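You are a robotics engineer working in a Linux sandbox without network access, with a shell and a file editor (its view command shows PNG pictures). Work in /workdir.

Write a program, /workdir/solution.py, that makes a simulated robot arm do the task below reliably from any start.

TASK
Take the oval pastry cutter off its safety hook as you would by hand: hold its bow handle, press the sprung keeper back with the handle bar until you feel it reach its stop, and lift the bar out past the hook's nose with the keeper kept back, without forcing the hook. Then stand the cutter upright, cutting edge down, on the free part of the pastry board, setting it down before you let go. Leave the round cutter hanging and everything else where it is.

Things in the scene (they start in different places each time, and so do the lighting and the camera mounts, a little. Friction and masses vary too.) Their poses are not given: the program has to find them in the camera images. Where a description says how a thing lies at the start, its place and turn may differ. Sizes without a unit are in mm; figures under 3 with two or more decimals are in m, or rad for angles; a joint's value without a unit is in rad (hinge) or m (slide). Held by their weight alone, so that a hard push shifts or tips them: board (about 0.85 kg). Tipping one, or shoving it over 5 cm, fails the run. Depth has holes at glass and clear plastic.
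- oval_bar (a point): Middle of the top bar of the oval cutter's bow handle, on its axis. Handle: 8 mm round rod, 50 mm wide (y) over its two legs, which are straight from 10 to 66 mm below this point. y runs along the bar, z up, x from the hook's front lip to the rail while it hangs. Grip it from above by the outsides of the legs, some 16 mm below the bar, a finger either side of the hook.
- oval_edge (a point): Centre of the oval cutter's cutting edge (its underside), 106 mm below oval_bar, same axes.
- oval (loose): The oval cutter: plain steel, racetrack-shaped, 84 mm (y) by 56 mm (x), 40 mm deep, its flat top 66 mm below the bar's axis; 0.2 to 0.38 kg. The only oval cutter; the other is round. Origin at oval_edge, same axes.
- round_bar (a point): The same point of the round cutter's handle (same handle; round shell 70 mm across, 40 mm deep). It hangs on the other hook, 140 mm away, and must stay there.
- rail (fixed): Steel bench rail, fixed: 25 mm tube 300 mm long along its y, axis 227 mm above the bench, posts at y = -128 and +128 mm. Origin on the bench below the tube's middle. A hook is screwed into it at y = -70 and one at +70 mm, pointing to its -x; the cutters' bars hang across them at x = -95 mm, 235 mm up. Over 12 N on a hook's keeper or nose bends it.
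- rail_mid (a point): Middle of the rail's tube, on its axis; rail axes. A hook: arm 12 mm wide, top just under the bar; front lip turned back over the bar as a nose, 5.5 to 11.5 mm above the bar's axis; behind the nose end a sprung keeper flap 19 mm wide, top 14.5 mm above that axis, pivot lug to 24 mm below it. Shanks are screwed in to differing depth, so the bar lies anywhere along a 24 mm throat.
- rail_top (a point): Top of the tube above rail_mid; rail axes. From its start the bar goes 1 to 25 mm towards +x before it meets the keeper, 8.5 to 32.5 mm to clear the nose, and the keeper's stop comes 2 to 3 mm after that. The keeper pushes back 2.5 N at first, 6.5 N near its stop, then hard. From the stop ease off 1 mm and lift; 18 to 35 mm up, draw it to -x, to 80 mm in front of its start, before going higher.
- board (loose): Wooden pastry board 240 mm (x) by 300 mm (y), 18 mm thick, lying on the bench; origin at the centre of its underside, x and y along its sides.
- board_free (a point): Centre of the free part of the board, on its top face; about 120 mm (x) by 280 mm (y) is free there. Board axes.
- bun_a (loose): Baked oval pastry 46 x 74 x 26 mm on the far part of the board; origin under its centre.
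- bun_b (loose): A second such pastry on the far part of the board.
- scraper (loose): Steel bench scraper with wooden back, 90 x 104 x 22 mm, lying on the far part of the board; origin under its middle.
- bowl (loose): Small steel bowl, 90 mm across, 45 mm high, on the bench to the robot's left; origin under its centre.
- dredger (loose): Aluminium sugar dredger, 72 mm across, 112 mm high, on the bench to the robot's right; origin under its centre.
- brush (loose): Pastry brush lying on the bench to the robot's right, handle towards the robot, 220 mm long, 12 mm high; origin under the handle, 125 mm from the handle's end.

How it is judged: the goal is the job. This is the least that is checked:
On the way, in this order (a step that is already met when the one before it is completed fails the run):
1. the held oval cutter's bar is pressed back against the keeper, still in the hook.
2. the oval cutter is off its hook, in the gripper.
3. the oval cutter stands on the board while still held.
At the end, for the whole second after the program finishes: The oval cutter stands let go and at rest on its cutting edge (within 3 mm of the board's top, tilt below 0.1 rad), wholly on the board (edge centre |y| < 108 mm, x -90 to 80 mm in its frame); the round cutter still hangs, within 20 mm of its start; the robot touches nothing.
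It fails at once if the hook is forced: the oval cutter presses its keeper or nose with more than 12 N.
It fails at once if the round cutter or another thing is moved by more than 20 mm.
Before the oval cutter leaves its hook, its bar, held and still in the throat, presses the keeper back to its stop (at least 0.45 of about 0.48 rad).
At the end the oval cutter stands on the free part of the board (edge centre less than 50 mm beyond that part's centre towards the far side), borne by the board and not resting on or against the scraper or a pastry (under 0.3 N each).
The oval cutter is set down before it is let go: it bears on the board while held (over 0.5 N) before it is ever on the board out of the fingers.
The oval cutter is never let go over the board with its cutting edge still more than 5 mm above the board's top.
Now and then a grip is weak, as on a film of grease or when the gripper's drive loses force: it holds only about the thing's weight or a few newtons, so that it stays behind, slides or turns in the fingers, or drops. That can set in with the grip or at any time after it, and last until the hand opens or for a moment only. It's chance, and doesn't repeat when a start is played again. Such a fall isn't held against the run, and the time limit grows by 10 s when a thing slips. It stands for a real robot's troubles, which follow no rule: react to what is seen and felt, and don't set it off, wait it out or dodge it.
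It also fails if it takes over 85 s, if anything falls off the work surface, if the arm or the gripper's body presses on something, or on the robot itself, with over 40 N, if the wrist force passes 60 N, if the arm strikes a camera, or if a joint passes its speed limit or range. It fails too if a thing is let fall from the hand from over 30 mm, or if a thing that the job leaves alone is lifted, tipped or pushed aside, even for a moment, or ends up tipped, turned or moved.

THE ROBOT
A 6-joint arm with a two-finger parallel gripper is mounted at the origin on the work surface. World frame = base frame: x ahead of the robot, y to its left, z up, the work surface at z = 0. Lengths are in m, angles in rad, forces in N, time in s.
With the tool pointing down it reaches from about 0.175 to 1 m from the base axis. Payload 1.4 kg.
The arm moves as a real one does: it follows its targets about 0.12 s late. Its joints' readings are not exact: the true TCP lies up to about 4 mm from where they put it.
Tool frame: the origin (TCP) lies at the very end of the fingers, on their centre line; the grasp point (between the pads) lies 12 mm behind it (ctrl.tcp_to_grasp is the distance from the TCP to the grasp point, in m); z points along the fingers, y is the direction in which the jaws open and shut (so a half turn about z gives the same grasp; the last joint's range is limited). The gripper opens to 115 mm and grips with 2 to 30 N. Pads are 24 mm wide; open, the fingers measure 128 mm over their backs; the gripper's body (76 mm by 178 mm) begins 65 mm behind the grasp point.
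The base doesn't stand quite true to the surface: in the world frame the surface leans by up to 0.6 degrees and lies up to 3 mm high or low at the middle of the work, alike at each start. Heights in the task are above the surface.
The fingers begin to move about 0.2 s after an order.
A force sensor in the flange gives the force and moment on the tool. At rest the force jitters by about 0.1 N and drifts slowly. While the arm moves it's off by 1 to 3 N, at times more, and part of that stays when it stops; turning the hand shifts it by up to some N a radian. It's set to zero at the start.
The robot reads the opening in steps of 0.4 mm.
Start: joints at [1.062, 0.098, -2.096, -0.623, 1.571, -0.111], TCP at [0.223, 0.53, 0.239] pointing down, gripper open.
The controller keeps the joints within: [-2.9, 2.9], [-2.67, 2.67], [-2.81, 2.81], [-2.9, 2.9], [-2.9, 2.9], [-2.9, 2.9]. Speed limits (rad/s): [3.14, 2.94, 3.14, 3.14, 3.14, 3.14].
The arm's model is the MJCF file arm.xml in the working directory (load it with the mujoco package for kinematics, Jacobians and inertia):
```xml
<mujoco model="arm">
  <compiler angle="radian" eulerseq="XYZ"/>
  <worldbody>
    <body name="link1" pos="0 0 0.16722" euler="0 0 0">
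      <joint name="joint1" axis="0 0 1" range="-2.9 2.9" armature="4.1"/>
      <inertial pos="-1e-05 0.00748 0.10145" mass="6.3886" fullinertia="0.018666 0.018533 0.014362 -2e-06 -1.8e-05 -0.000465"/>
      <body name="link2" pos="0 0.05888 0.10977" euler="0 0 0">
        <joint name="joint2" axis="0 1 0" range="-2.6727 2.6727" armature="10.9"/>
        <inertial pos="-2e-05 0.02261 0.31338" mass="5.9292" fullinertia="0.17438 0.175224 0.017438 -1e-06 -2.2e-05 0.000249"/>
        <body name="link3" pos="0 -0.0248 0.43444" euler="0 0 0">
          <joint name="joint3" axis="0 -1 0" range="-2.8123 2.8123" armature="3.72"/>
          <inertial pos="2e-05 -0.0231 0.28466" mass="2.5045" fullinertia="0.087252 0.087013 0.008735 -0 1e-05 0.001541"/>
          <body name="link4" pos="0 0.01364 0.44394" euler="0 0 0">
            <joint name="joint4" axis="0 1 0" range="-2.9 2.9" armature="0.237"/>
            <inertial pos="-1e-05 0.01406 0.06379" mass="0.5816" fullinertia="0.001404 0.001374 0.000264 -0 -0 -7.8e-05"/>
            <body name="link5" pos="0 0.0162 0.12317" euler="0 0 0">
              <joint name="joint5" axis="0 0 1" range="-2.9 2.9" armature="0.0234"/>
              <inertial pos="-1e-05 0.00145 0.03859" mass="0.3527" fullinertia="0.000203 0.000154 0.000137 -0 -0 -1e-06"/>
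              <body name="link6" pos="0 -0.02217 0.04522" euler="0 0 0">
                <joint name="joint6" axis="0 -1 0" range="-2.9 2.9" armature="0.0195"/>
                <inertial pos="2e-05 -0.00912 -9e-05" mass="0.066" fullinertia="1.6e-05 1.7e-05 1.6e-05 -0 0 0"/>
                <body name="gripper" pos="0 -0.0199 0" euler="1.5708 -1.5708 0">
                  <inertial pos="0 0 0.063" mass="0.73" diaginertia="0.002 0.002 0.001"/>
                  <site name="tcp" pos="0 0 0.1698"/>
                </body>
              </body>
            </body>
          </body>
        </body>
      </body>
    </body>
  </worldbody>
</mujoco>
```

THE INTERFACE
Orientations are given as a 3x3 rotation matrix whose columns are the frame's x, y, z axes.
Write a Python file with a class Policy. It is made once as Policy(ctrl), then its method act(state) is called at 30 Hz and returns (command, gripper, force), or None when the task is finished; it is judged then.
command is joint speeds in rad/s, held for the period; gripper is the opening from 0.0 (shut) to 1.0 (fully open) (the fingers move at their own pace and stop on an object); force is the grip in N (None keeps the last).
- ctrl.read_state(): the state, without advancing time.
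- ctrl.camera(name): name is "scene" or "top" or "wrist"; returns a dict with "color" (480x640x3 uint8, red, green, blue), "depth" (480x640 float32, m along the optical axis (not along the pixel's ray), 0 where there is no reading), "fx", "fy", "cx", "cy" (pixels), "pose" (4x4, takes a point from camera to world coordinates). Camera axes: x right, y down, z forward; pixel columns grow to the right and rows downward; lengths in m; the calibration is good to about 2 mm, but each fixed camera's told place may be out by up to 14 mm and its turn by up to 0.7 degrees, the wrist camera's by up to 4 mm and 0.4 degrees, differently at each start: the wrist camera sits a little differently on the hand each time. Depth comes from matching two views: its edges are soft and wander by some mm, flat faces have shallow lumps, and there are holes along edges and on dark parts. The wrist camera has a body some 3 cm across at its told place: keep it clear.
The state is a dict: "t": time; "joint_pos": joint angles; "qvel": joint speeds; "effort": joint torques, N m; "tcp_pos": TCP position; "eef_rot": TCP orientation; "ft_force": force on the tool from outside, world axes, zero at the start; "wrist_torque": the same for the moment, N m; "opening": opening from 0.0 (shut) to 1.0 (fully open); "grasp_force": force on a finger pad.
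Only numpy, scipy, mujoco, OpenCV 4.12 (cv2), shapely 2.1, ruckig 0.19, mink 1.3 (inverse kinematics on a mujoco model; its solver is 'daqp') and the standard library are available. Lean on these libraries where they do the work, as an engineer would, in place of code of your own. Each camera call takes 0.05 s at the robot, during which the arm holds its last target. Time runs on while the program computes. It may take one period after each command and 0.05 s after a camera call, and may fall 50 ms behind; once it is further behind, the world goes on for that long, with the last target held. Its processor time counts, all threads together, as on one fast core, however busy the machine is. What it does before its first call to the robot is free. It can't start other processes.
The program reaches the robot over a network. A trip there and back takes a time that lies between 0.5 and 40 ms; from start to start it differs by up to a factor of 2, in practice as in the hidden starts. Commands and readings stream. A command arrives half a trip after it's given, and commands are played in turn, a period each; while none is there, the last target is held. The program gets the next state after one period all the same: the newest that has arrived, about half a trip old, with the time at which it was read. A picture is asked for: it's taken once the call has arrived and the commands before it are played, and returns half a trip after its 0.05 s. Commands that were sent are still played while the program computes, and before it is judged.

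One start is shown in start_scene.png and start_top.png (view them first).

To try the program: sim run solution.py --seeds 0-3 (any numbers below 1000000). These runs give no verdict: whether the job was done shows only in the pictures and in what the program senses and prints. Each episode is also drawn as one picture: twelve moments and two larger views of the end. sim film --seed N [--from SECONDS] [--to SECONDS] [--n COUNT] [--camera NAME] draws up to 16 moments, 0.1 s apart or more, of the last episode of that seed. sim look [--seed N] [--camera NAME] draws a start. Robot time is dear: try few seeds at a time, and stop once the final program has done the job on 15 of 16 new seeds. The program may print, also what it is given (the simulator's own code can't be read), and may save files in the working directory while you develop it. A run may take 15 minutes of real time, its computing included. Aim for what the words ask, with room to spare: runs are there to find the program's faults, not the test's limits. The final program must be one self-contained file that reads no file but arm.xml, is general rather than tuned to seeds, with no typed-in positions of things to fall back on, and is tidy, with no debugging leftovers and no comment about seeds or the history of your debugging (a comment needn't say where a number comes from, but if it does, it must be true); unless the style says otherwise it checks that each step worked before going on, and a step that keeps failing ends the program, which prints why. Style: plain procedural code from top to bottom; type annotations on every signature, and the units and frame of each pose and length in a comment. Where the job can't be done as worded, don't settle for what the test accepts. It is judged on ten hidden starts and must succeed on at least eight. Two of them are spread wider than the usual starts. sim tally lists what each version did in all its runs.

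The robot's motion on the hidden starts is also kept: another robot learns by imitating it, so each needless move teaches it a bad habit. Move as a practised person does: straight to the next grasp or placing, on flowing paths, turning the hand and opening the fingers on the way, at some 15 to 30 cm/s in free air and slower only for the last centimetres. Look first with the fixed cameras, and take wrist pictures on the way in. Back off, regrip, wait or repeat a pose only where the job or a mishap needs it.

View /workdir/start_scene.png

View /workdir/start_top.png

```bash
cd /workdir; ls -la; sim --help; sim run --help; sim look --help; sim film --help; nproc; python -V; python -c "import matplotlib; print(1)"
```

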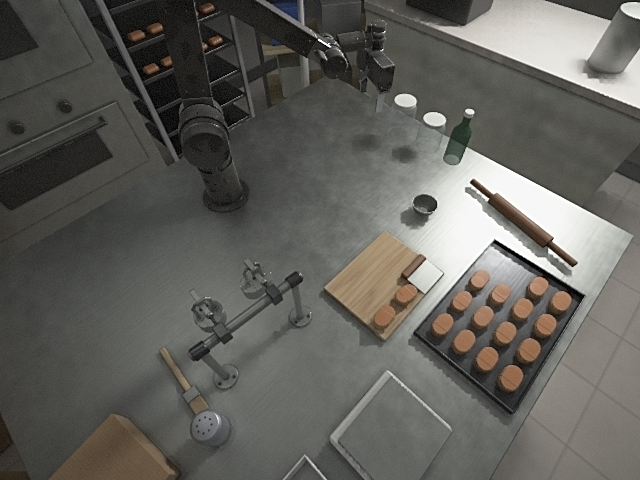

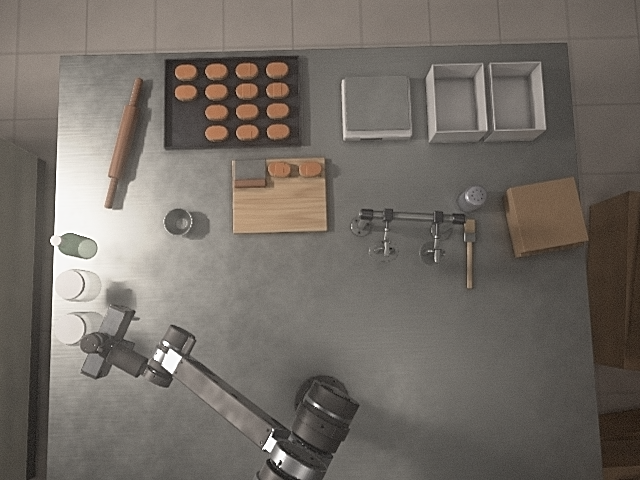

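```text
total 888
drwxr-xr-x  3 agent agent   4096 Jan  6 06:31 .
drwxr-xr-x 23 root  root    4096 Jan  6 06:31 ..
-rw-r--r--  1 agent agent   2087 Jan  1  1970 arm.xml
drwxr-xr-x  2 agent agent   4096 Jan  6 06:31 pics
-rw-r--r--  1 agent agent 442904 Jan  1  1970 start_scene.png
-rw-r--r--  1 agent agent 442826 Jan  1  1970 start_top.png
usage: sim [-h] {run,look,film,tally} ...

positional arguments:
  {run,look,film,tally}

options:
  -h, --help            show this help message and exit
usage: sim run [-h] [--seeds SEEDS] [--film] program

positional arguments:
  program

options:
  -h, --help     show this help message and exit
  --seeds SEEDS
  --film
usage: sim look [-h] [--seed SEED] [--camera CAMERA]

options:
  -h, --help       show this help message and exit
  --seed SEED
  --camera CAMERA
usage: sim film [-h] [--seed SEED] [--from START] [--to STOP] [--n N]
                [--camera CAMERA]

options:
  -h, --help       show this help message and exit
  --seed SEED
  --from START
  --to STOP
  --n N
  --camera CAMERA
4
Python 3.13.15
Traceback (most recent call last):
  File "<string>", line 1, in <module>
    import matplotlib; print(1)
    ^^^^^^^^^^^^^^^^^
ModuleNotFoundError: No module named 'matplotlib'
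```

```bash
cd /workdir; mkdir -p data; cat > grab.py <<'E'
import numpy as np, pickle, time, os
class Policy:
    def __init__(s, ctrl):
        d={n:ctrl.camera(n) for n in ("scene","top","wrist")}
        d['state']=ctrl.read_state()
        k=len([f for f in os.listdir('data') if f.startswith('s')])
        pickle.dump(d,open(f'data/s{k}.pkl','wb'))
        np.set_printoptions(precision=4,suppress=True)
        if k==0:
            print(d['state'], [a for a in dir(ctrl) if a[0]!='_'], ctrl.tcp_to_grasp)
        for n in ("scene","top","wrist"): print(n,d[n]['pose'],d[n]['fx'],d[n]['fy'],d[n]['cx'],d[n]['cy'], list(d[n]))
    def act(s,st): return None
E
sim run grab.py --seeds 0-5; ls pics data
```

```text
seed 0: ran (1.47 s)
  peaks (forces smoothed over 0.04 s; joint_speed as a share of its limit): {'wrist_N': 0.01, 'joint_speed': 0.0}
  printed:
    {'t': 0.1667, 'joint_pos': array([ 1.0616,  0.0986, -2.0957, -0.6224,  1.5708, -0.1114]), 'qvel': array([-0.0002,  0.0002,  0.002 ,  0.    , -0.0009,  0.0006]), 'effort': array([ -0.1568, -17.8212,  15.1797,  -2.2738,  -0.0069,  -0.0075]), 'tcp_pos': array([0.2227, 0.53  , 0.2381]), 'eef_rot': array([[ 0.3874,  0.9219, -0.0005],
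           [ 0.9219, -0.3874, -0.0009],
           [-0.0011, -0.0001, -1.    ]]), 'ft_force': array([0.1192, 0.0309, 0.0426]), 'wrist_torque': array([0.0084, 0.011 , 0.0009]), 'grasp_force': 0.0, 'opening': 0.9990269331016507} ['Unreachable', 'camera', 'read_state', 'tcp_to_grasp'] 0.0115
    scene [[ 0.7002  0.5965 -0.3924  0.8876]
     [ 0.714  -0.5846  0.3853 -0.3783]
     [ 0.0004 -0.55   -0.8352  0.9877]
     [ 0.      0.      0.      1.    ]] 346.80817356964366 346.80817356964366 328.69807971468424 245.76595071460753 ['color', 'depth', 'fx', 'fy', 'cx', 'cy', 'pose']
    top [[-0.013  -0.9908  0.1347  0.2925]
     [-0.9999  0.0135  0.0026 -0.0142]
     [-0.0044 -0.1346 -0.9909  1.7976]
     [ 0.      0.      0.      1.    ]] 564.5447042955915 564.5447042955915 314.7258147503751 240.1663992710271 ['color', 'depth', 'fx', 'fy', 'cx', 'cy', 'pose']
    wrist [[ 0.9218 -0.3731 -0.1053  0.2674]
     [-0.3877 -0.887  -0.251   0.591 ]
     [ 0.0003  0.2722 -0.9623  0.3873]
     [ 0.      0.      0.      1.    ]] 379.12948864277917 379.12948864277917 315.4209446255797 238.93736326274714 ['color', 'depth', 'fx', 'fy', 'cx', 'cy', 'pose']
seed 1: ran (1.47 s)
  peaks (forces smoothed over 0.04 s; joint_speed as a share of its limit): {'wrist_N': 0.01, 'joint_speed': 0.0}
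  printed:
    scene [[ 0.7189  0.5702 -0.3977  0.8935]
     [ 0.6951 -0.5836  0.4198 -0.3972]
     [ 0.0072 -0.5782 -0.8158  0.9416]
     [ 0.      0.      0.      1.    ]] 346.80817356964366 346.80817356964366 328.69807971468424 245.76595071460753 ['color', 'depth', 'fx', 'fy', 'cx', 'cy', 'pose']
    top [[-0.0198 -0.9898  0.1412  0.2652]
     [-0.9997  0.0217  0.0118 -0.0007]
     [-0.0147 -0.1409 -0.9899  1.8125]
     [ 0.      0.      0.      1.    ]] 564.5447042955915 564.5447042955915 314.7258147503751 240.1663992710271 ['color', 'depth', 'fx', 'fy', 'cx', 'cy', 'pose']
    wrist [[ 0.9218 -0.3731 -0.1053  0.2674]
     [-0.3877 -0.887  -0.251   0.591 ]
     [ 0.0003  0.2722 -0.9623  0.3873]
     [ 0.      0.      0.      1.    ]] 379.12948864277917 379.12948864277917 315.4209446255797 238.93736326274714 ['color', 'depth', 'fx', 'fy', 'cx', 'cy', 'pose']
seed 2: ran (1.46 s)
  peaks (forces smoothed over 0.04 s; joint_speed as a share of its limit): {'wrist_N': 0.01, 'joint_speed': 0.0}
  printed:
    scene [[ 0.6894  0.6034 -0.4007  0.9041]
     [ 0.7243 -0.5813  0.3708 -0.3656]
     [-0.0092 -0.5459 -0.8378  0.9655]
     [ 0.      0.      0.      1.    ]] 346.80817356964366 346.80817356964366 328.69807971468424 245.76595071460753 ['color', 'depth', 'fx', 'fy', 'cx', 'cy', 'pose']
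    top [[ 0.0133 -0.9897  0.1427  0.2838]
     [-0.9998 -0.015  -0.0106  0.0124]
     [ 0.0126 -0.1425 -0.9897  1.8267]
     [ 0.      0.      0.      1.    ]] 564.5447042955915 564.5447042955915 314.7258147503751 240.1663992710271 ['color', 'depth', 'fx', 'fy', 'cx', 'cy', 'pose']
    wrist [[ 0.9218 -0.3731 -0.1053  0.2674]
     [-0.3877 -0.887  -0.251   0.591 ]
     [ 0.0003  0.2722 -0.9623  0.3873]
     [ 0.      0.      0.      1.    ]] 379.12948864277917 379.12948864277917 315.4209446255797 238.93736326274714 ['color', 'depth', 'fx', 'fy', 'cx', 'cy', 'pose']
seed 3: ran (1.46 s)
  peaks (forces smoothed over 0.04 s; joint_speed as a share of its limit): {'wrist_N': 0.01, 'joint_speed': 0.0}
  printed:
    scene [[ 0.6925  0.602  -0.3975  0.906 ]
     [ 0.7214 -0.5824  0.3747 -0.3793]
     [-0.006  -0.5462 -0.8376  0.9673]
     [ 0.      0.      0.      1.    ]] 346.80817356964366 346.80817356964366 328.69807971468424 245.76595071460753 ['color', 'depth', 'fx', 'fy', 'cx', 'cy', 'pose']
    top [[ 0.0236 -0.9928  0.1172  0.2959]
     [-0.9997 -0.023   0.0061 -0.0039]
     [-0.0033 -0.1173 -0.9931  1.8258]
     [ 0.      0.      0.      1.    ]] 564.5447042955915 564.5447042955915 314.7258147503751 240.1663992710271 ['color', 'depth', 'fx', 'fy', 'cx', 'cy', 'pose']
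    wrist [[ 0.9218 -0.3731 -0.1053  0.2674]
     [-0.3877 -0.887  -0.251   0.591 ]
     [ 0.0003  0.2722 -0.9623  0.3873]
     [ 0.      0.      0.      1.    ]] 379.12948864277917 379.12948864277917 315.4209446255797 238.93736326274714 ['color', 'depth', 'fx', 'fy', 'cx', 'cy', 'pose']
seed 4: ran (1.46 s)
  peaks (forces smoothed over 0.04 s; joint_speed as a share of its limit): {'wrist_N': 0.01, 'joint_speed': 0.0}
  printed:
    scene [[ 0.6812  0.5963 -0.4247  0.9027]
     [ 0.732  -0.5641  0.3821 -0.3566]
     [-0.0118 -0.5712 -0.8208  0.9739]
     [ 0.      0.      0.      1.    ]] 346.80817356964366 346.80817356964366 328.69807971468424 245.76595071460753 ['color', 'depth', 'fx', 'fy', 'cx', 'cy', 'pose']
    top [[ 0.0065 -0.9898  0.1421  0.2679]
     [-0.9999 -0.0044  0.0155 -0.015 ]
     [-0.0147 -0.1422 -0.9897  1.8124]
     [ 0.      0.      0.      1.    ]] 564.5447042955915 564.5447042955915 314.7258147503751 240.1663992710271 ['color', 'depth', 'fx', 'fy', 'cx', 'cy', 'pose']
    wrist [[ 0.9218 -0.3731 -0.1053  0.2674]
     [-0.3877 -0.887  -0.251   0.591 ]
     [ 0.0003  0.2722 -0.9623  0.3873]
     [ 0.      0.      0.      1.    ]] 379.12948864277917 379.12948864277917 315.4209446255797 238.93736326274714 ['color', 'depth', 'fx', 'fy', 'cx', 'cy', 'pose']
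seed 5: ran (1.47 s)
  peaks (forces smoothed over 0.04 s; joint_speed as a share of its limit): {'wrist_N': 0.01, 'joint_speed': 0.0}
  printed:
    scene [[ 0.7045  0.5934 -0.3894  0.8976]
     [ 0.7097 -0.586   0.391  -0.3854]
     [ 0.0039 -0.5518 -0.834   0.9702]
     [ 0.      0.      0.      1.    ]] 346.80817356964366 346.80817356964366 328.69807971468424 245.76595071460753 ['color', 'depth', 'fx', 'fy', 'cx', 'cy', 'pose']
    top [[-0.0214 -0.9908  0.1335  0.2793]
     [-0.9997  0.0204 -0.0094  0.0086]
     [ 0.0066 -0.1337 -0.991   1.8024]
     [ 0.      0.      0.      1.    ]] 564.5447042955915 564.5447042955915 314.7258147503751 240.1663992710271 ['color', 'depth', 'fx', 'fy', 'cx', 'cy', 'pose']
    wrist [[ 0.9218 -0.3731 -0.1053  0.2674]
     [-0.3877 -0.887  -0.251   0.591 ]
     [ 0.0003  0.2722 -0.9623  0.3873]
     [ 0.      0.      0.      1.    ]] 379.12948864277917 379.12948864277917 315.4209446255797 238.93736326274714 ['color', 'depth', 'fx', 'fy', 'cx', 'cy', 'pose']
6 run
data:
s0.pkl
s1.pkl
s2.pkl
s3.pkl
s4.pkl
s5.pkl

pics:
```

```bash
cd /workdir; cat > viz.py <<'E'
import numpy as np, pickle, cv2
def cloud(c):
    v,u=np.mgrid[:480,:640]; d=c['depth']
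    P=np.stack([(u-c['cx'])/c['fx']*d,(v-c['cy'])/c['fy']*d,d],-1)
    return P@c['pose'][:3,:3].T+c['pose'][:3,3]
def hm(c,lo=-0.02,hi=0.28):
    z=cloud(c)[...,2]
    im=cv2.applyColorMap(np.clip((z-lo)/(hi-lo)*255,0,255).astype(np.uint8),cv2.COLORMAP_TURBO); im[c['depth']==0]=0
    return im
E
python -c "
from viz import *
D=[pickle.load(open(f'data/s{k}.pkl','rb')) for k in range(6)]
cv2.imwrite('a.png',np.vstack([np.hstack([D[k+j]['top']['color'][...,::-1] for j in range(3)]) for k in (0,3)]))
d=D[0]
f=lambda a,b:cv2.resize(a[b[0]:b[1],b[2]:b[3]],(900,600),interpolation=cv2.INTER_NEAREST)
cv2.imwrite('b.png',np.vstack([np.hstack([f(d[n]['color'][...,::-1],b),f(hm(d[n]),b)]) for n,b in (('top',(120,320,210,510)),('scene',(220,420,160,460)))]))
cv2.imwrite('c.png',np.hstack([d['wrist']['color'][...,::-1],hm(d['wrist'])]))
"
```

View /workdir/a.png

View /workdir/b.png

View /workdir/c.png

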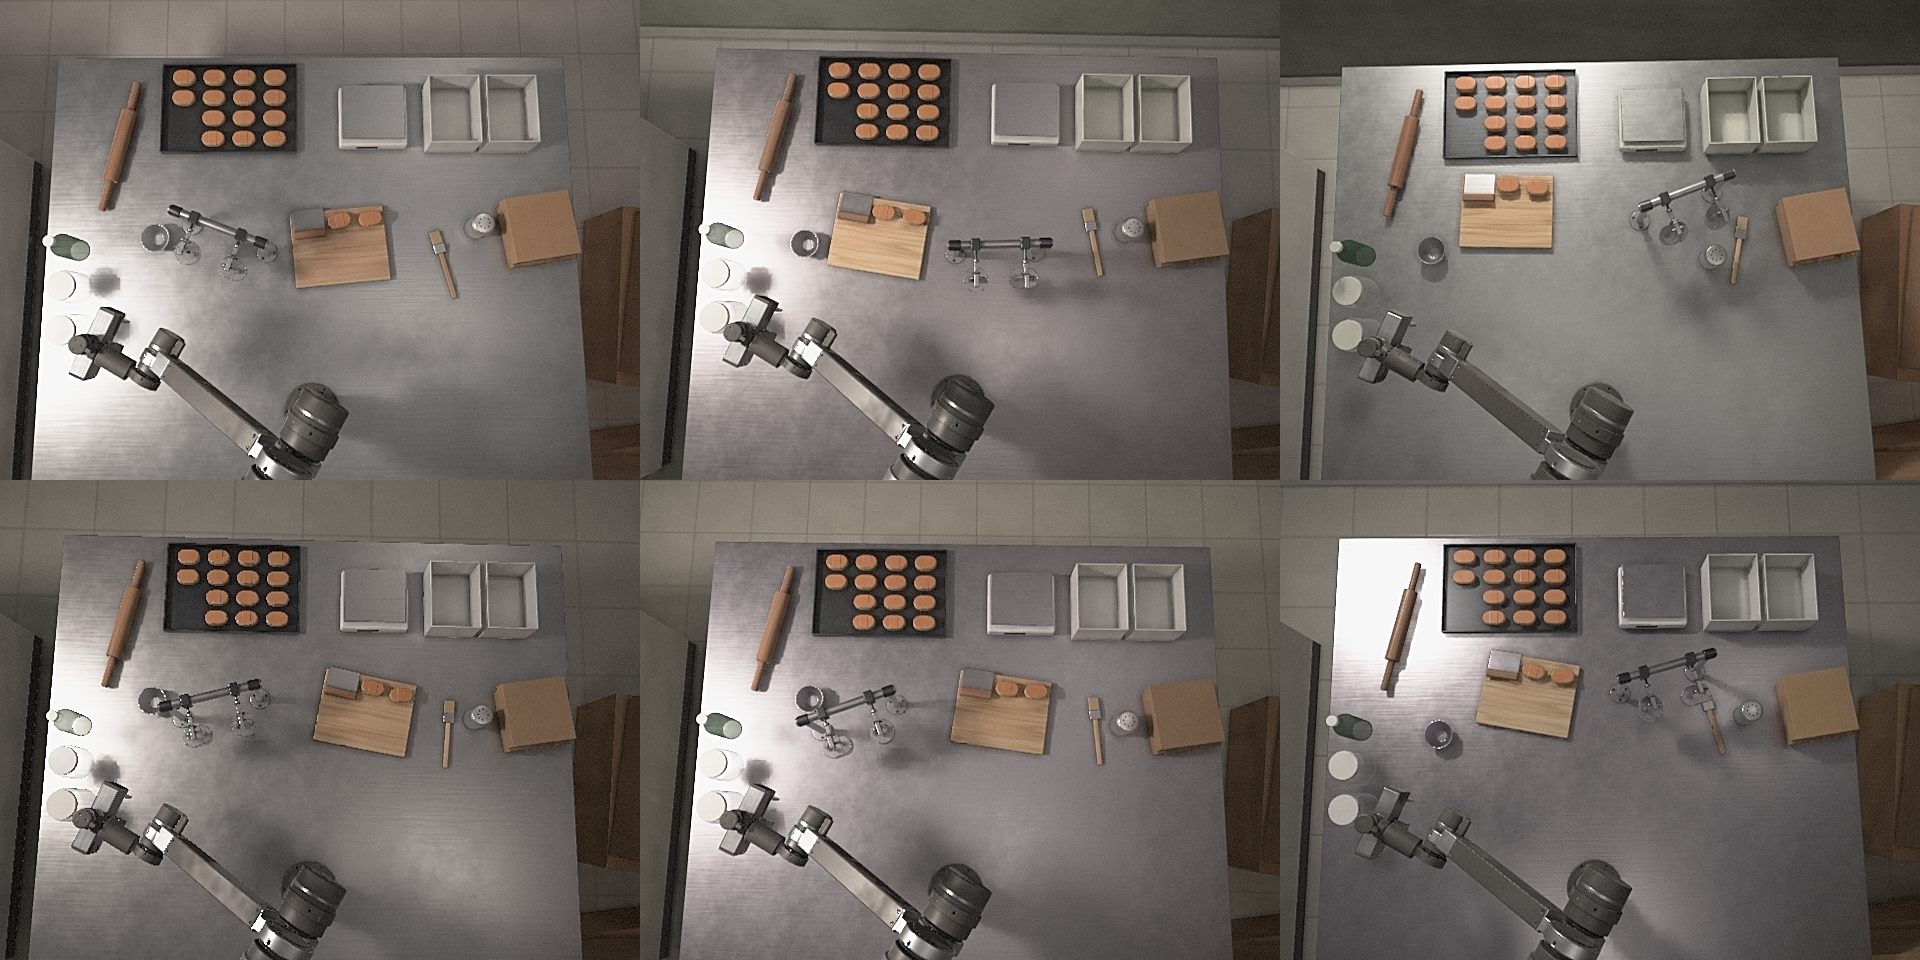

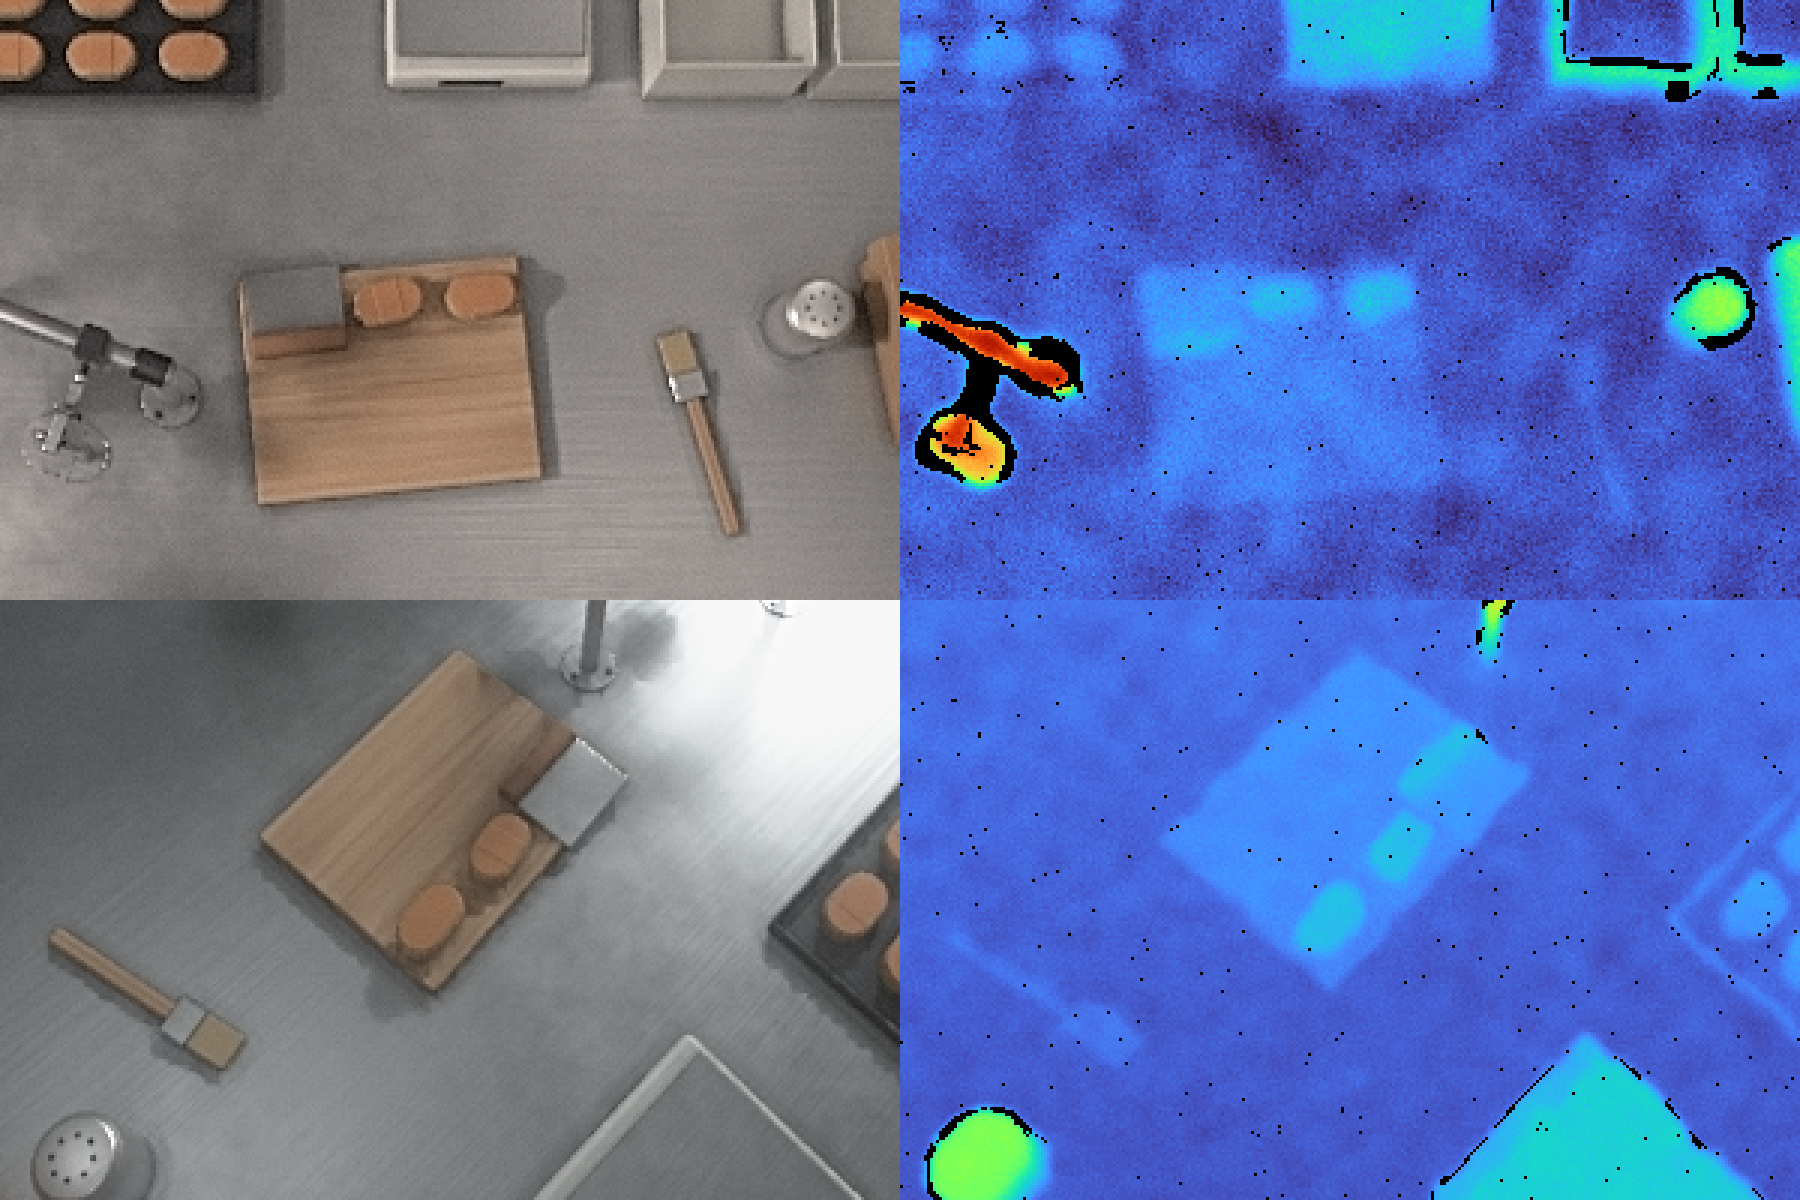

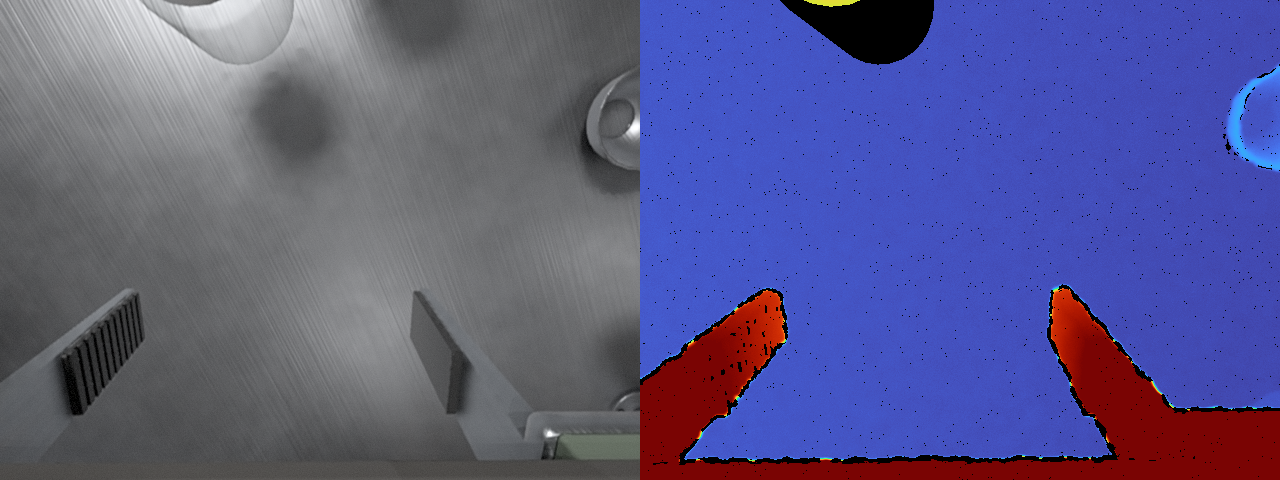

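```bash
cd /workdir; python -c "
from viz import *
D=[pickle.load(open(f'data/s{k}.pkl','rb')) for k in range(6)]
rows=[]
for d in D:
  r=[]
  for n in ('top','scene'):
    P=cloud(d[n])[d[n]['depth']>0]
    P=P[np.argsort(P[:,2])]; P=P[(P[:,2]<0.32)]
    im=np.zeros((150,350),np.uint8)
    i=((0.8-P[:,0])/0.004).astype(int); j=((0.7-P[:,1])/0.004).astype(int)
    m=(i>=0)&(i<150)&(j>=0)&(j<350)
    im[i[m],j[m]]=np.clip((P[m,2]+0.03)/0.3*255,1,255)
    c=cv2.applyColorMap(im,cv2.COLORMAP_TURBO);c[im==0]=0
    r.append(cv2.resize(c,None,fx=2.4,fy=2.4,interpolation=cv2.INTER_NEAREST))
  rows.append(np.hstack(r))
cv2.imwrite('a.png',np.vstack(rows))
cv2.imwrite('b.png',np.vstack([np.hstack([D[k+j]['scene']['color'][...,::-1] for j in range(3)]) for k in (0,3)]))
"
```

View /workdir/a.png

View /workdir/b.png

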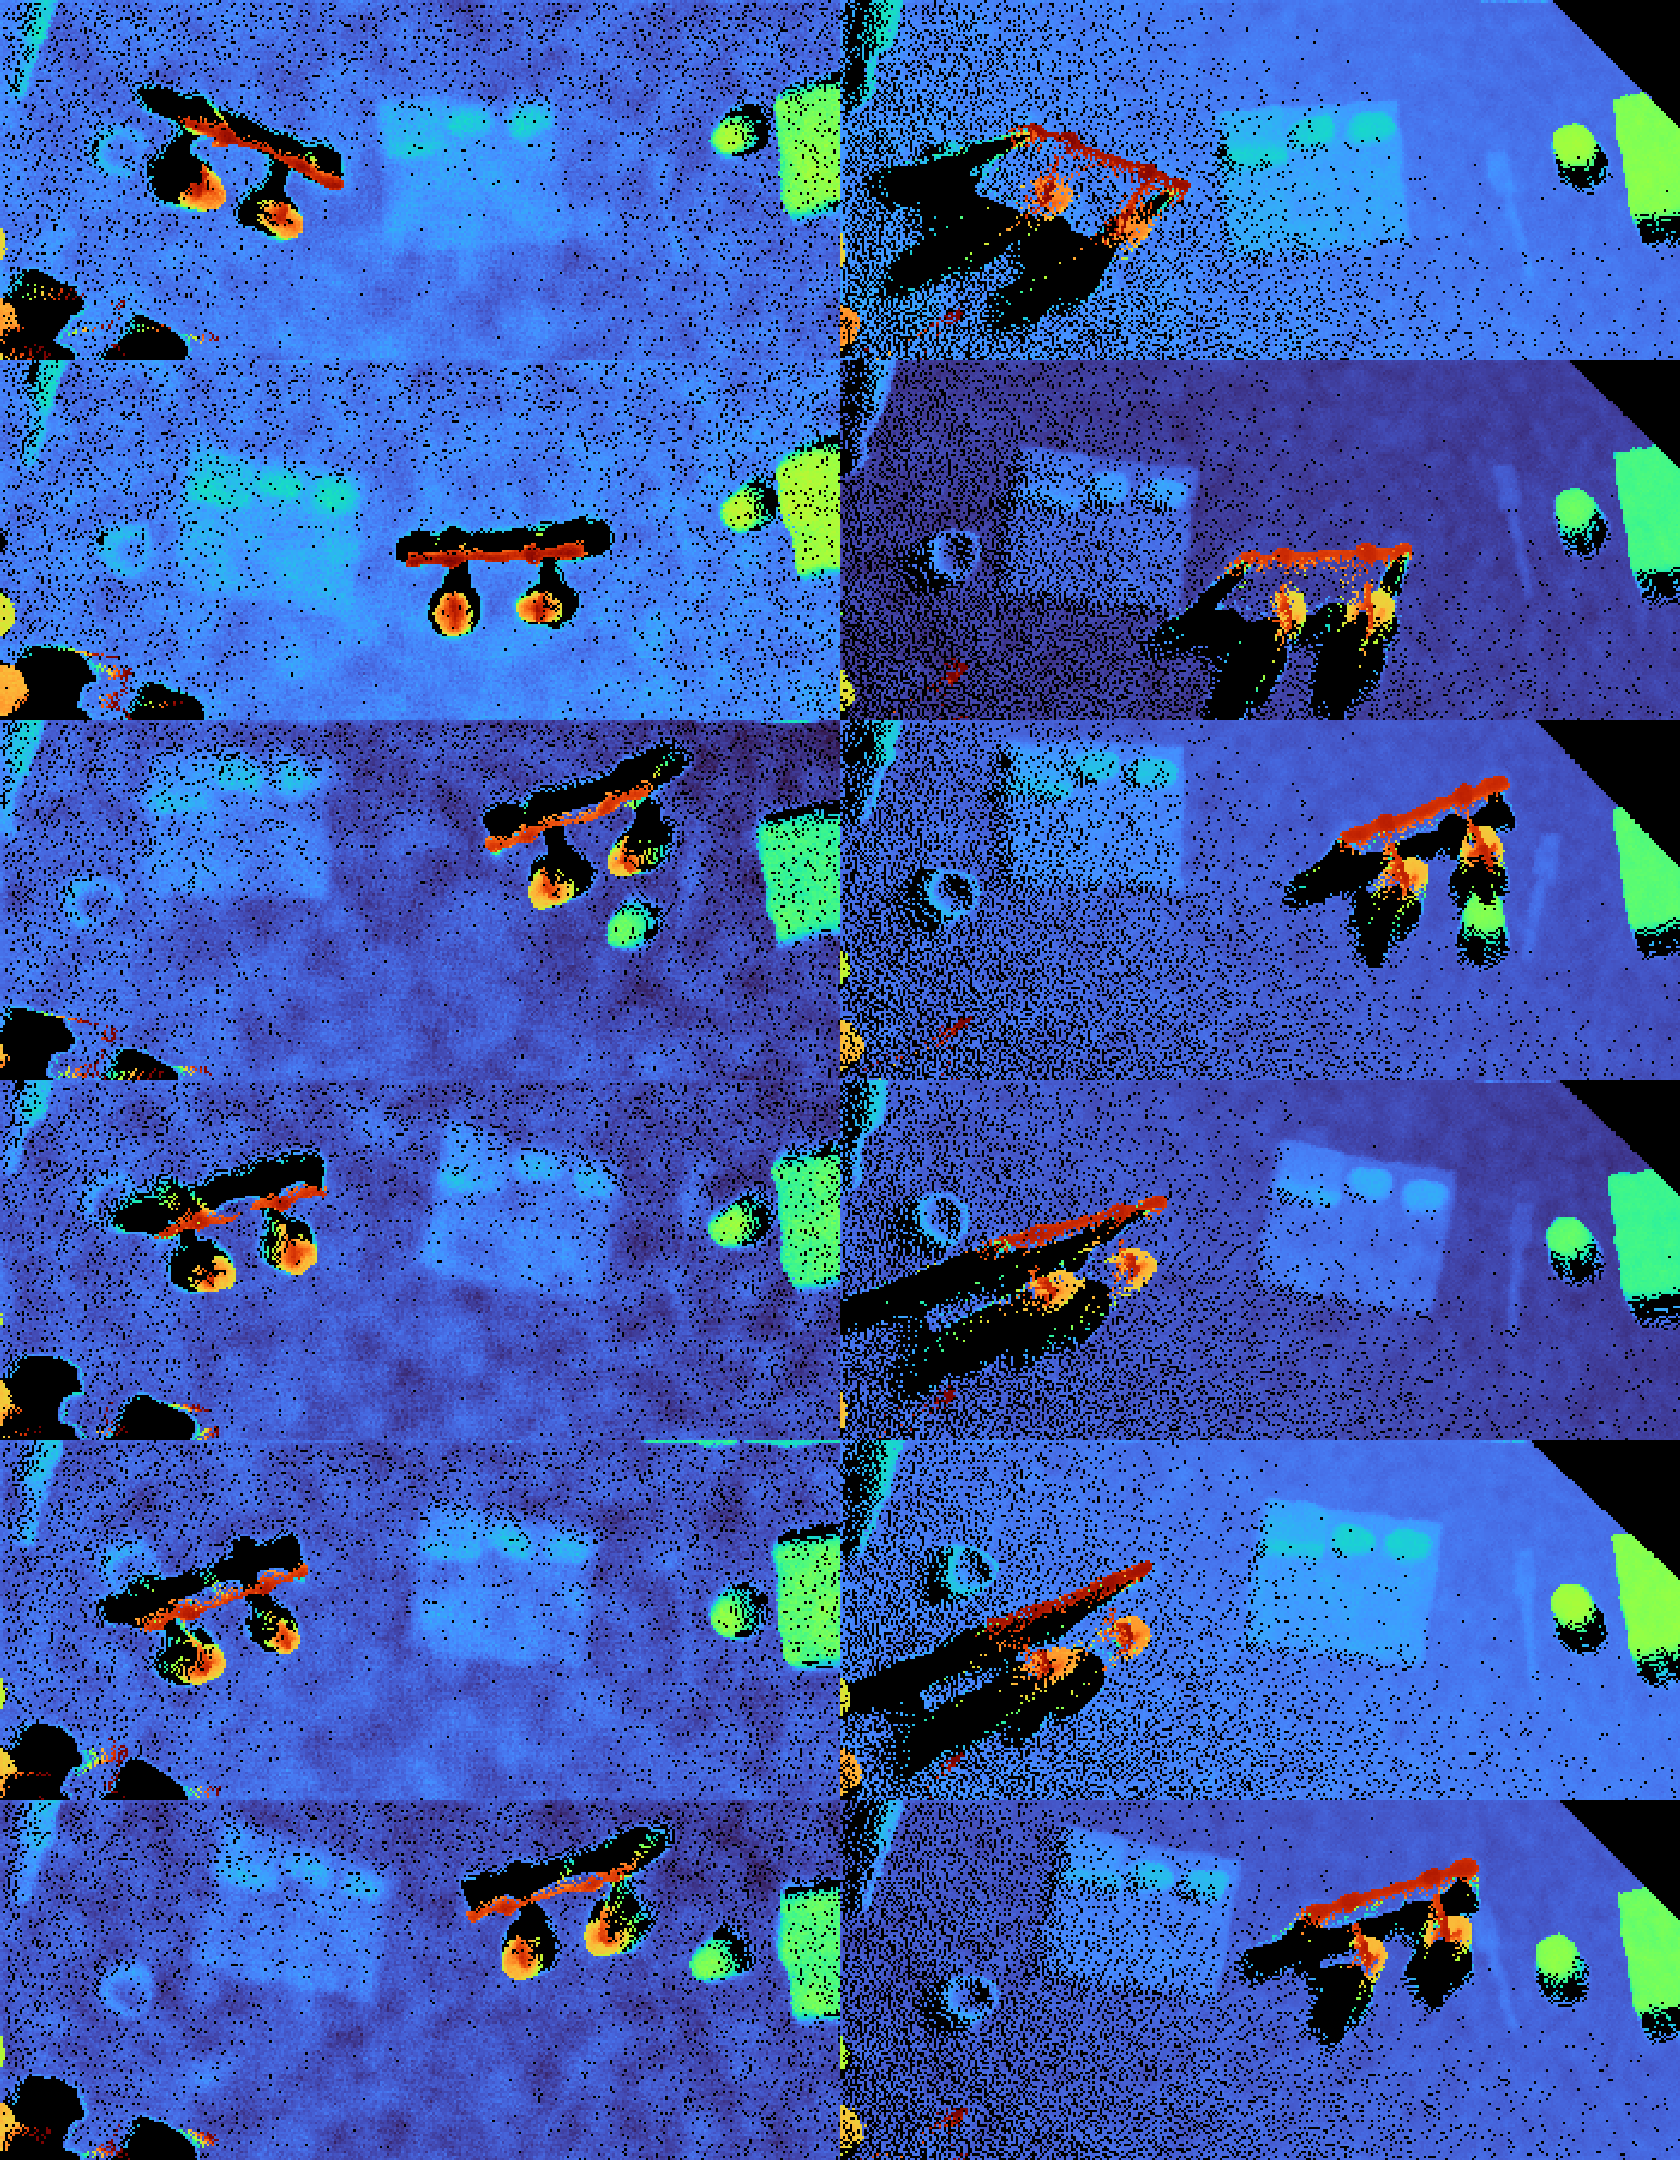

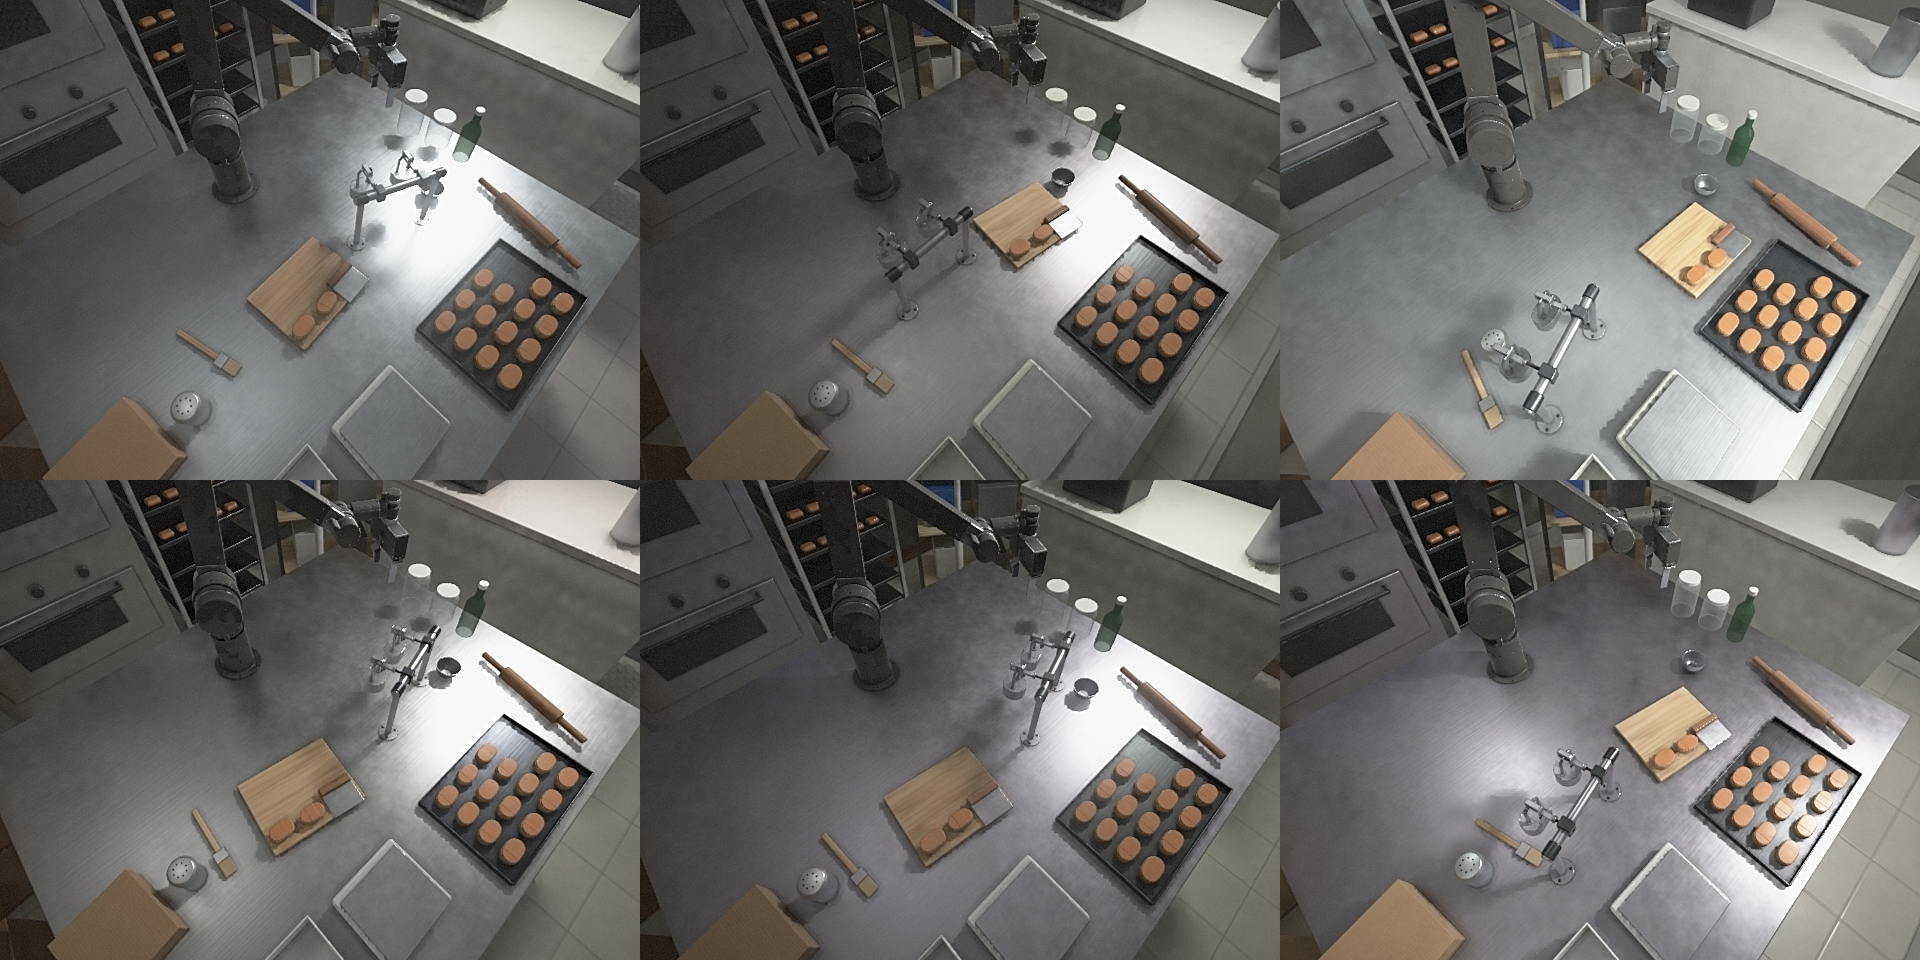

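```bash
cd /workdir; cat > base.py <<'E'
from __future__ import annotations
from types import SimpleNamespace
from typing import Any, Callable, Generator
import cv2, mink, mujoco, numpy as np, ruckig
from scipy.spatial.transform import Rotation
cv2.setNumThreads(1)
DT=1/30
def rot2(a): return np.array([[np.cos(a),-np.sin(a)],[np.sin(a),np.cos(a)]])
def points(pic,step=1):
    d=pic['depth'][::step,::step]; v,u=np.nonzero(d); z=d[v,u]
    P=np.stack([(u*step-pic['cx'])/pic['fx']*z,(v*step-pic['cy'])/pic['fy']*z,z],-1)
    return P@pic['pose'][:3,:3].T+pic['pose'][:3,3]
def bench_plane(P):
    P=P[(abs(P[:,2])<0.05)&(np.hypot(P[:,0]-0.4,P[:,1])<0.6)&(P[:,0]>0.1)&(P[:,0]<0.7)]
    P=P[::max(1,len(P)//4000)]
    A=np.c_[P[:,:2],np.ones(len(P))]; c=np.array([0,0,np.median(P[:,2])])
    for tol in (0.015,0.01,0.007,0.005):
        m=abs(P[:,2]-A@c)<tol; c=np.linalg.lstsq(A[m],P[m,2],rcond=None)[0]
    return c
def find_rail(P,plane):
    h=P[:,2]-P[:,:2]@plane[:2]-plane[2]
    cell=0.008; org=np.array([0.15,-0.75]); shape=(100,188)
    def grid(m):
        ij=((P[m,:2]-org)/cell).astype(int); ij=ij[((ij>=0)&(ij<shape)).all(1)]
        g=np.zeros(shape,np.float32); g[ij[:,0],ij[:,1]]=1; return g
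    hi=grid((h>0.205)&(h<0.27)); lo=grid((h>0.145)&(h<0.27))
    k=np.stack(np.mgrid[-24:25,-24:25],-1)*cell
    best=(-1,None)
    for yaw in np.arange(-1.0,1.01,0.05):
        x,y=np.moveaxis(k@rot2(yaw),-1,0)
        tube=np.exp(-(x/0.012)**2)*(abs(y)<0.15); cut=np.hypot(x+0.095,abs(y)-0.07)<0.033
        halo=(abs(y)<0.19)&(abs(x)<0.05)&((x>0.025)|(abs(y)>0.16))
        s=cv2.filter2D(hi,-1,(tube/tube.sum()-halo/halo.sum()).astype(np.float32),borderType=0)+cv2.filter2D(lo,-1,(0.6*cut/cut.sum()).astype(np.float32),borderType=0)
        i=np.unravel_index(s.argmax(),shape)
        if s[i]>best[0]: best=(s[i],np.r_[org+(np.array(i)+.5)*cell,yaw])
    return best
def hand_rot(p): return Rotation.from_euler('ZY',p[3:5]).as_matrix()@np.diag([1.,-1,-1])
def make_arm(ctrl):
    model=mujoco.MjModel.from_xml_path('arm.xml')
    a=SimpleNamespace(ctrl=ctrl,config=mink.Configuration(model),task=mink.FrameTask('tcp','site',1.0,0.3),otg=ruckig.Ruckig(5,DT),inp=ruckig.InputParameter(5),out=ruckig.OutputParameter(5),grip=1.0,force=30.0,log=[])
    a.state=ctrl.read_state(); a.config.update(a.state['joint_pos'])
    R=a.state['eef_rot']; a.pose=np.r_[a.state['tcp_pos'],np.arctan2(R[1,0],R[0,0]),0]
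    a.inp.current_position=a.pose.tolist()
    return a
def tick(a):
    r=a.otg.update(a.inp,a.out); a.out.pass_to_input(a.inp); a.pose=np.array(a.out.new_position)
    q=a.config.q
    a.task.set_target(mink.SE3.from_rotation_and_translation(mink.SO3.from_matrix(hand_rot(a.pose)),a.pose[:3]))
    for _ in range(2): a.config.integrate_inplace(mink.solve_ik(a.config,[a.task],DT,'daqp',1e-8),DT)
    a.state=yield (a.config.q-q)/DT,a.grip,a.force
    s=a.state; a.log.append(np.r_[s['t'],a.pose,s['tcp_pos'],s['ft_force'],s['wrist_torque'],s['opening'],s['grasp_force'],s['joint_pos']-a.config.q])
    return r==ruckig.Result.Finished
def move(a,goal,v=0.28,near=0):
    d=abs(np.array(goal)-a.pose)[:3]; w=np.maximum(d/max(np.linalg.norm(d),1e-9),0.5)
    a.inp.target_position=list(goal); a.inp.max_velocity=[*(v*w),1.2,1.0]; a.inp.max_acceleration=[.9]*3+[4,4]; a.inp.max_jerk=[6]*3+[25,25]
    while not (yield from tick(a)):
        if np.linalg.norm(a.pose[:3]-goal[:3])<near: return
E
cat > t1.py <<'E'
from base import *
import pickle,time
for k in range(6):
    d=pickle.load(open(f'data/s{k}.pkl','rb'))
    for n in ('top','scene'):
        t=time.time();P=points(d[n]);pl=bench_plane(P);t1=time.time();r=find_rail(P,pl);print(k,n,pl.round(4),r[0].round(2),r[1].round(3),round(t1-t,3),round(time.time()-t1,3))
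E
python t1.py
cat base.py > look.py; cat >> look.py <<'E'
import pickle,os
def job(a):
    P=points(a.ctrl.camera('top')); s,rail=find_rail(P,bench_plane(P)); print(rail)
    at=lambda x,y,z:np.r_[rail[:2]+rot2(rail[2])@[x,y],z,rail[2],0]
    pics=[]
    up=a.pose.copy(); up[2]=0.34
    yield from move(a,up,near=0.06)
    yield from move(a,at(-0.11,0,0.34),near=0.10)
    pics.append((a.ctrl.camera('wrist'),a.state))
    yield from move(a,at(-0.11,0,0.34))
    for _ in range(12): yield from tick(a)
    pics.append((a.ctrl.camera('wrist'),a.state))
    for y in (0.07,-0.07):
        yield from move(a,at(-0.1,y,0.285),near=0.02)
        pics.append((a.ctrl.camera('wrist'),a.state))
        yield from move(a,at(-0.1,y,0.285))
        for _ in range(12): yield from tick(a)
        pics.append((a.ctrl.camera('wrist'),a.state))
    k=len([f for f in os.listdir('data') if f.startswith('w')])
    pickle.dump((rail,pics,np.array(a.log)),open(f'data/w{k}.pkl','wb'))
class Policy:
    def __init__(s,ctrl): s.a=make_arm(ctrl); s.g=job(s.a); s.started=False
    def act(s,st):
        try:
            if not s.started: s.started=True; return next(s.g)
            return s.g.send(st)
        except StopIteration: return None
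E
```

```text
0 top [-0.0095  0.0075  0.0158] 1.23 [ 0.546  0.254 -0.4  ] 0.035 0.098
0 scene [-0.0159  0.0129  0.0249] 1.4 [ 0.538  0.254 -0.4  ] 0.021 0.098
1 top [-0.0063 -0.0028  0.0213] 1.35 [ 0.474 -0.122  0.05 ] 0.014 0.097
1 scene [-0.0046  0.0004 -0.0089] 1.4 [ 0.474 -0.106  0.1  ] 0.014 0.099
2 top [-0.0074  0.0149  0.001 ] 1.22 [ 0.634 -0.242  0.35 ] 0.011 0.099
2 scene [-0.0046  0.0114  0.0046] 1.49 [ 0.65  -0.274  0.35 ] 0.011 0.096
3 top [-0.0004  0.0068 -0.0016] 1.2 [0.586 0.294 0.25 ] 0.011 0.093
3 scene [-0.0067  0.0158 -0.0007] 1.44 [0.562 0.302 0.25 ] 0.011 0.094
4 top [-0.0106  0.0053  0.0067] 1.19 [0.538 0.318 0.3  ] 0.011 0.097
4 scene [-0.0138  0.0055  0.0214] 1.44 [0.538 0.318 0.35 ] 0.011 0.093
5 top [-0.0032  0.0063 -0.0013] 1.25 [ 0.642 -0.21   0.3  ] 0.011 0.092
5 scene [-0.0114 -0.0001  0.0075] 1.44 [ 0.65  -0.218  0.3  ] 0.015 0.095
```

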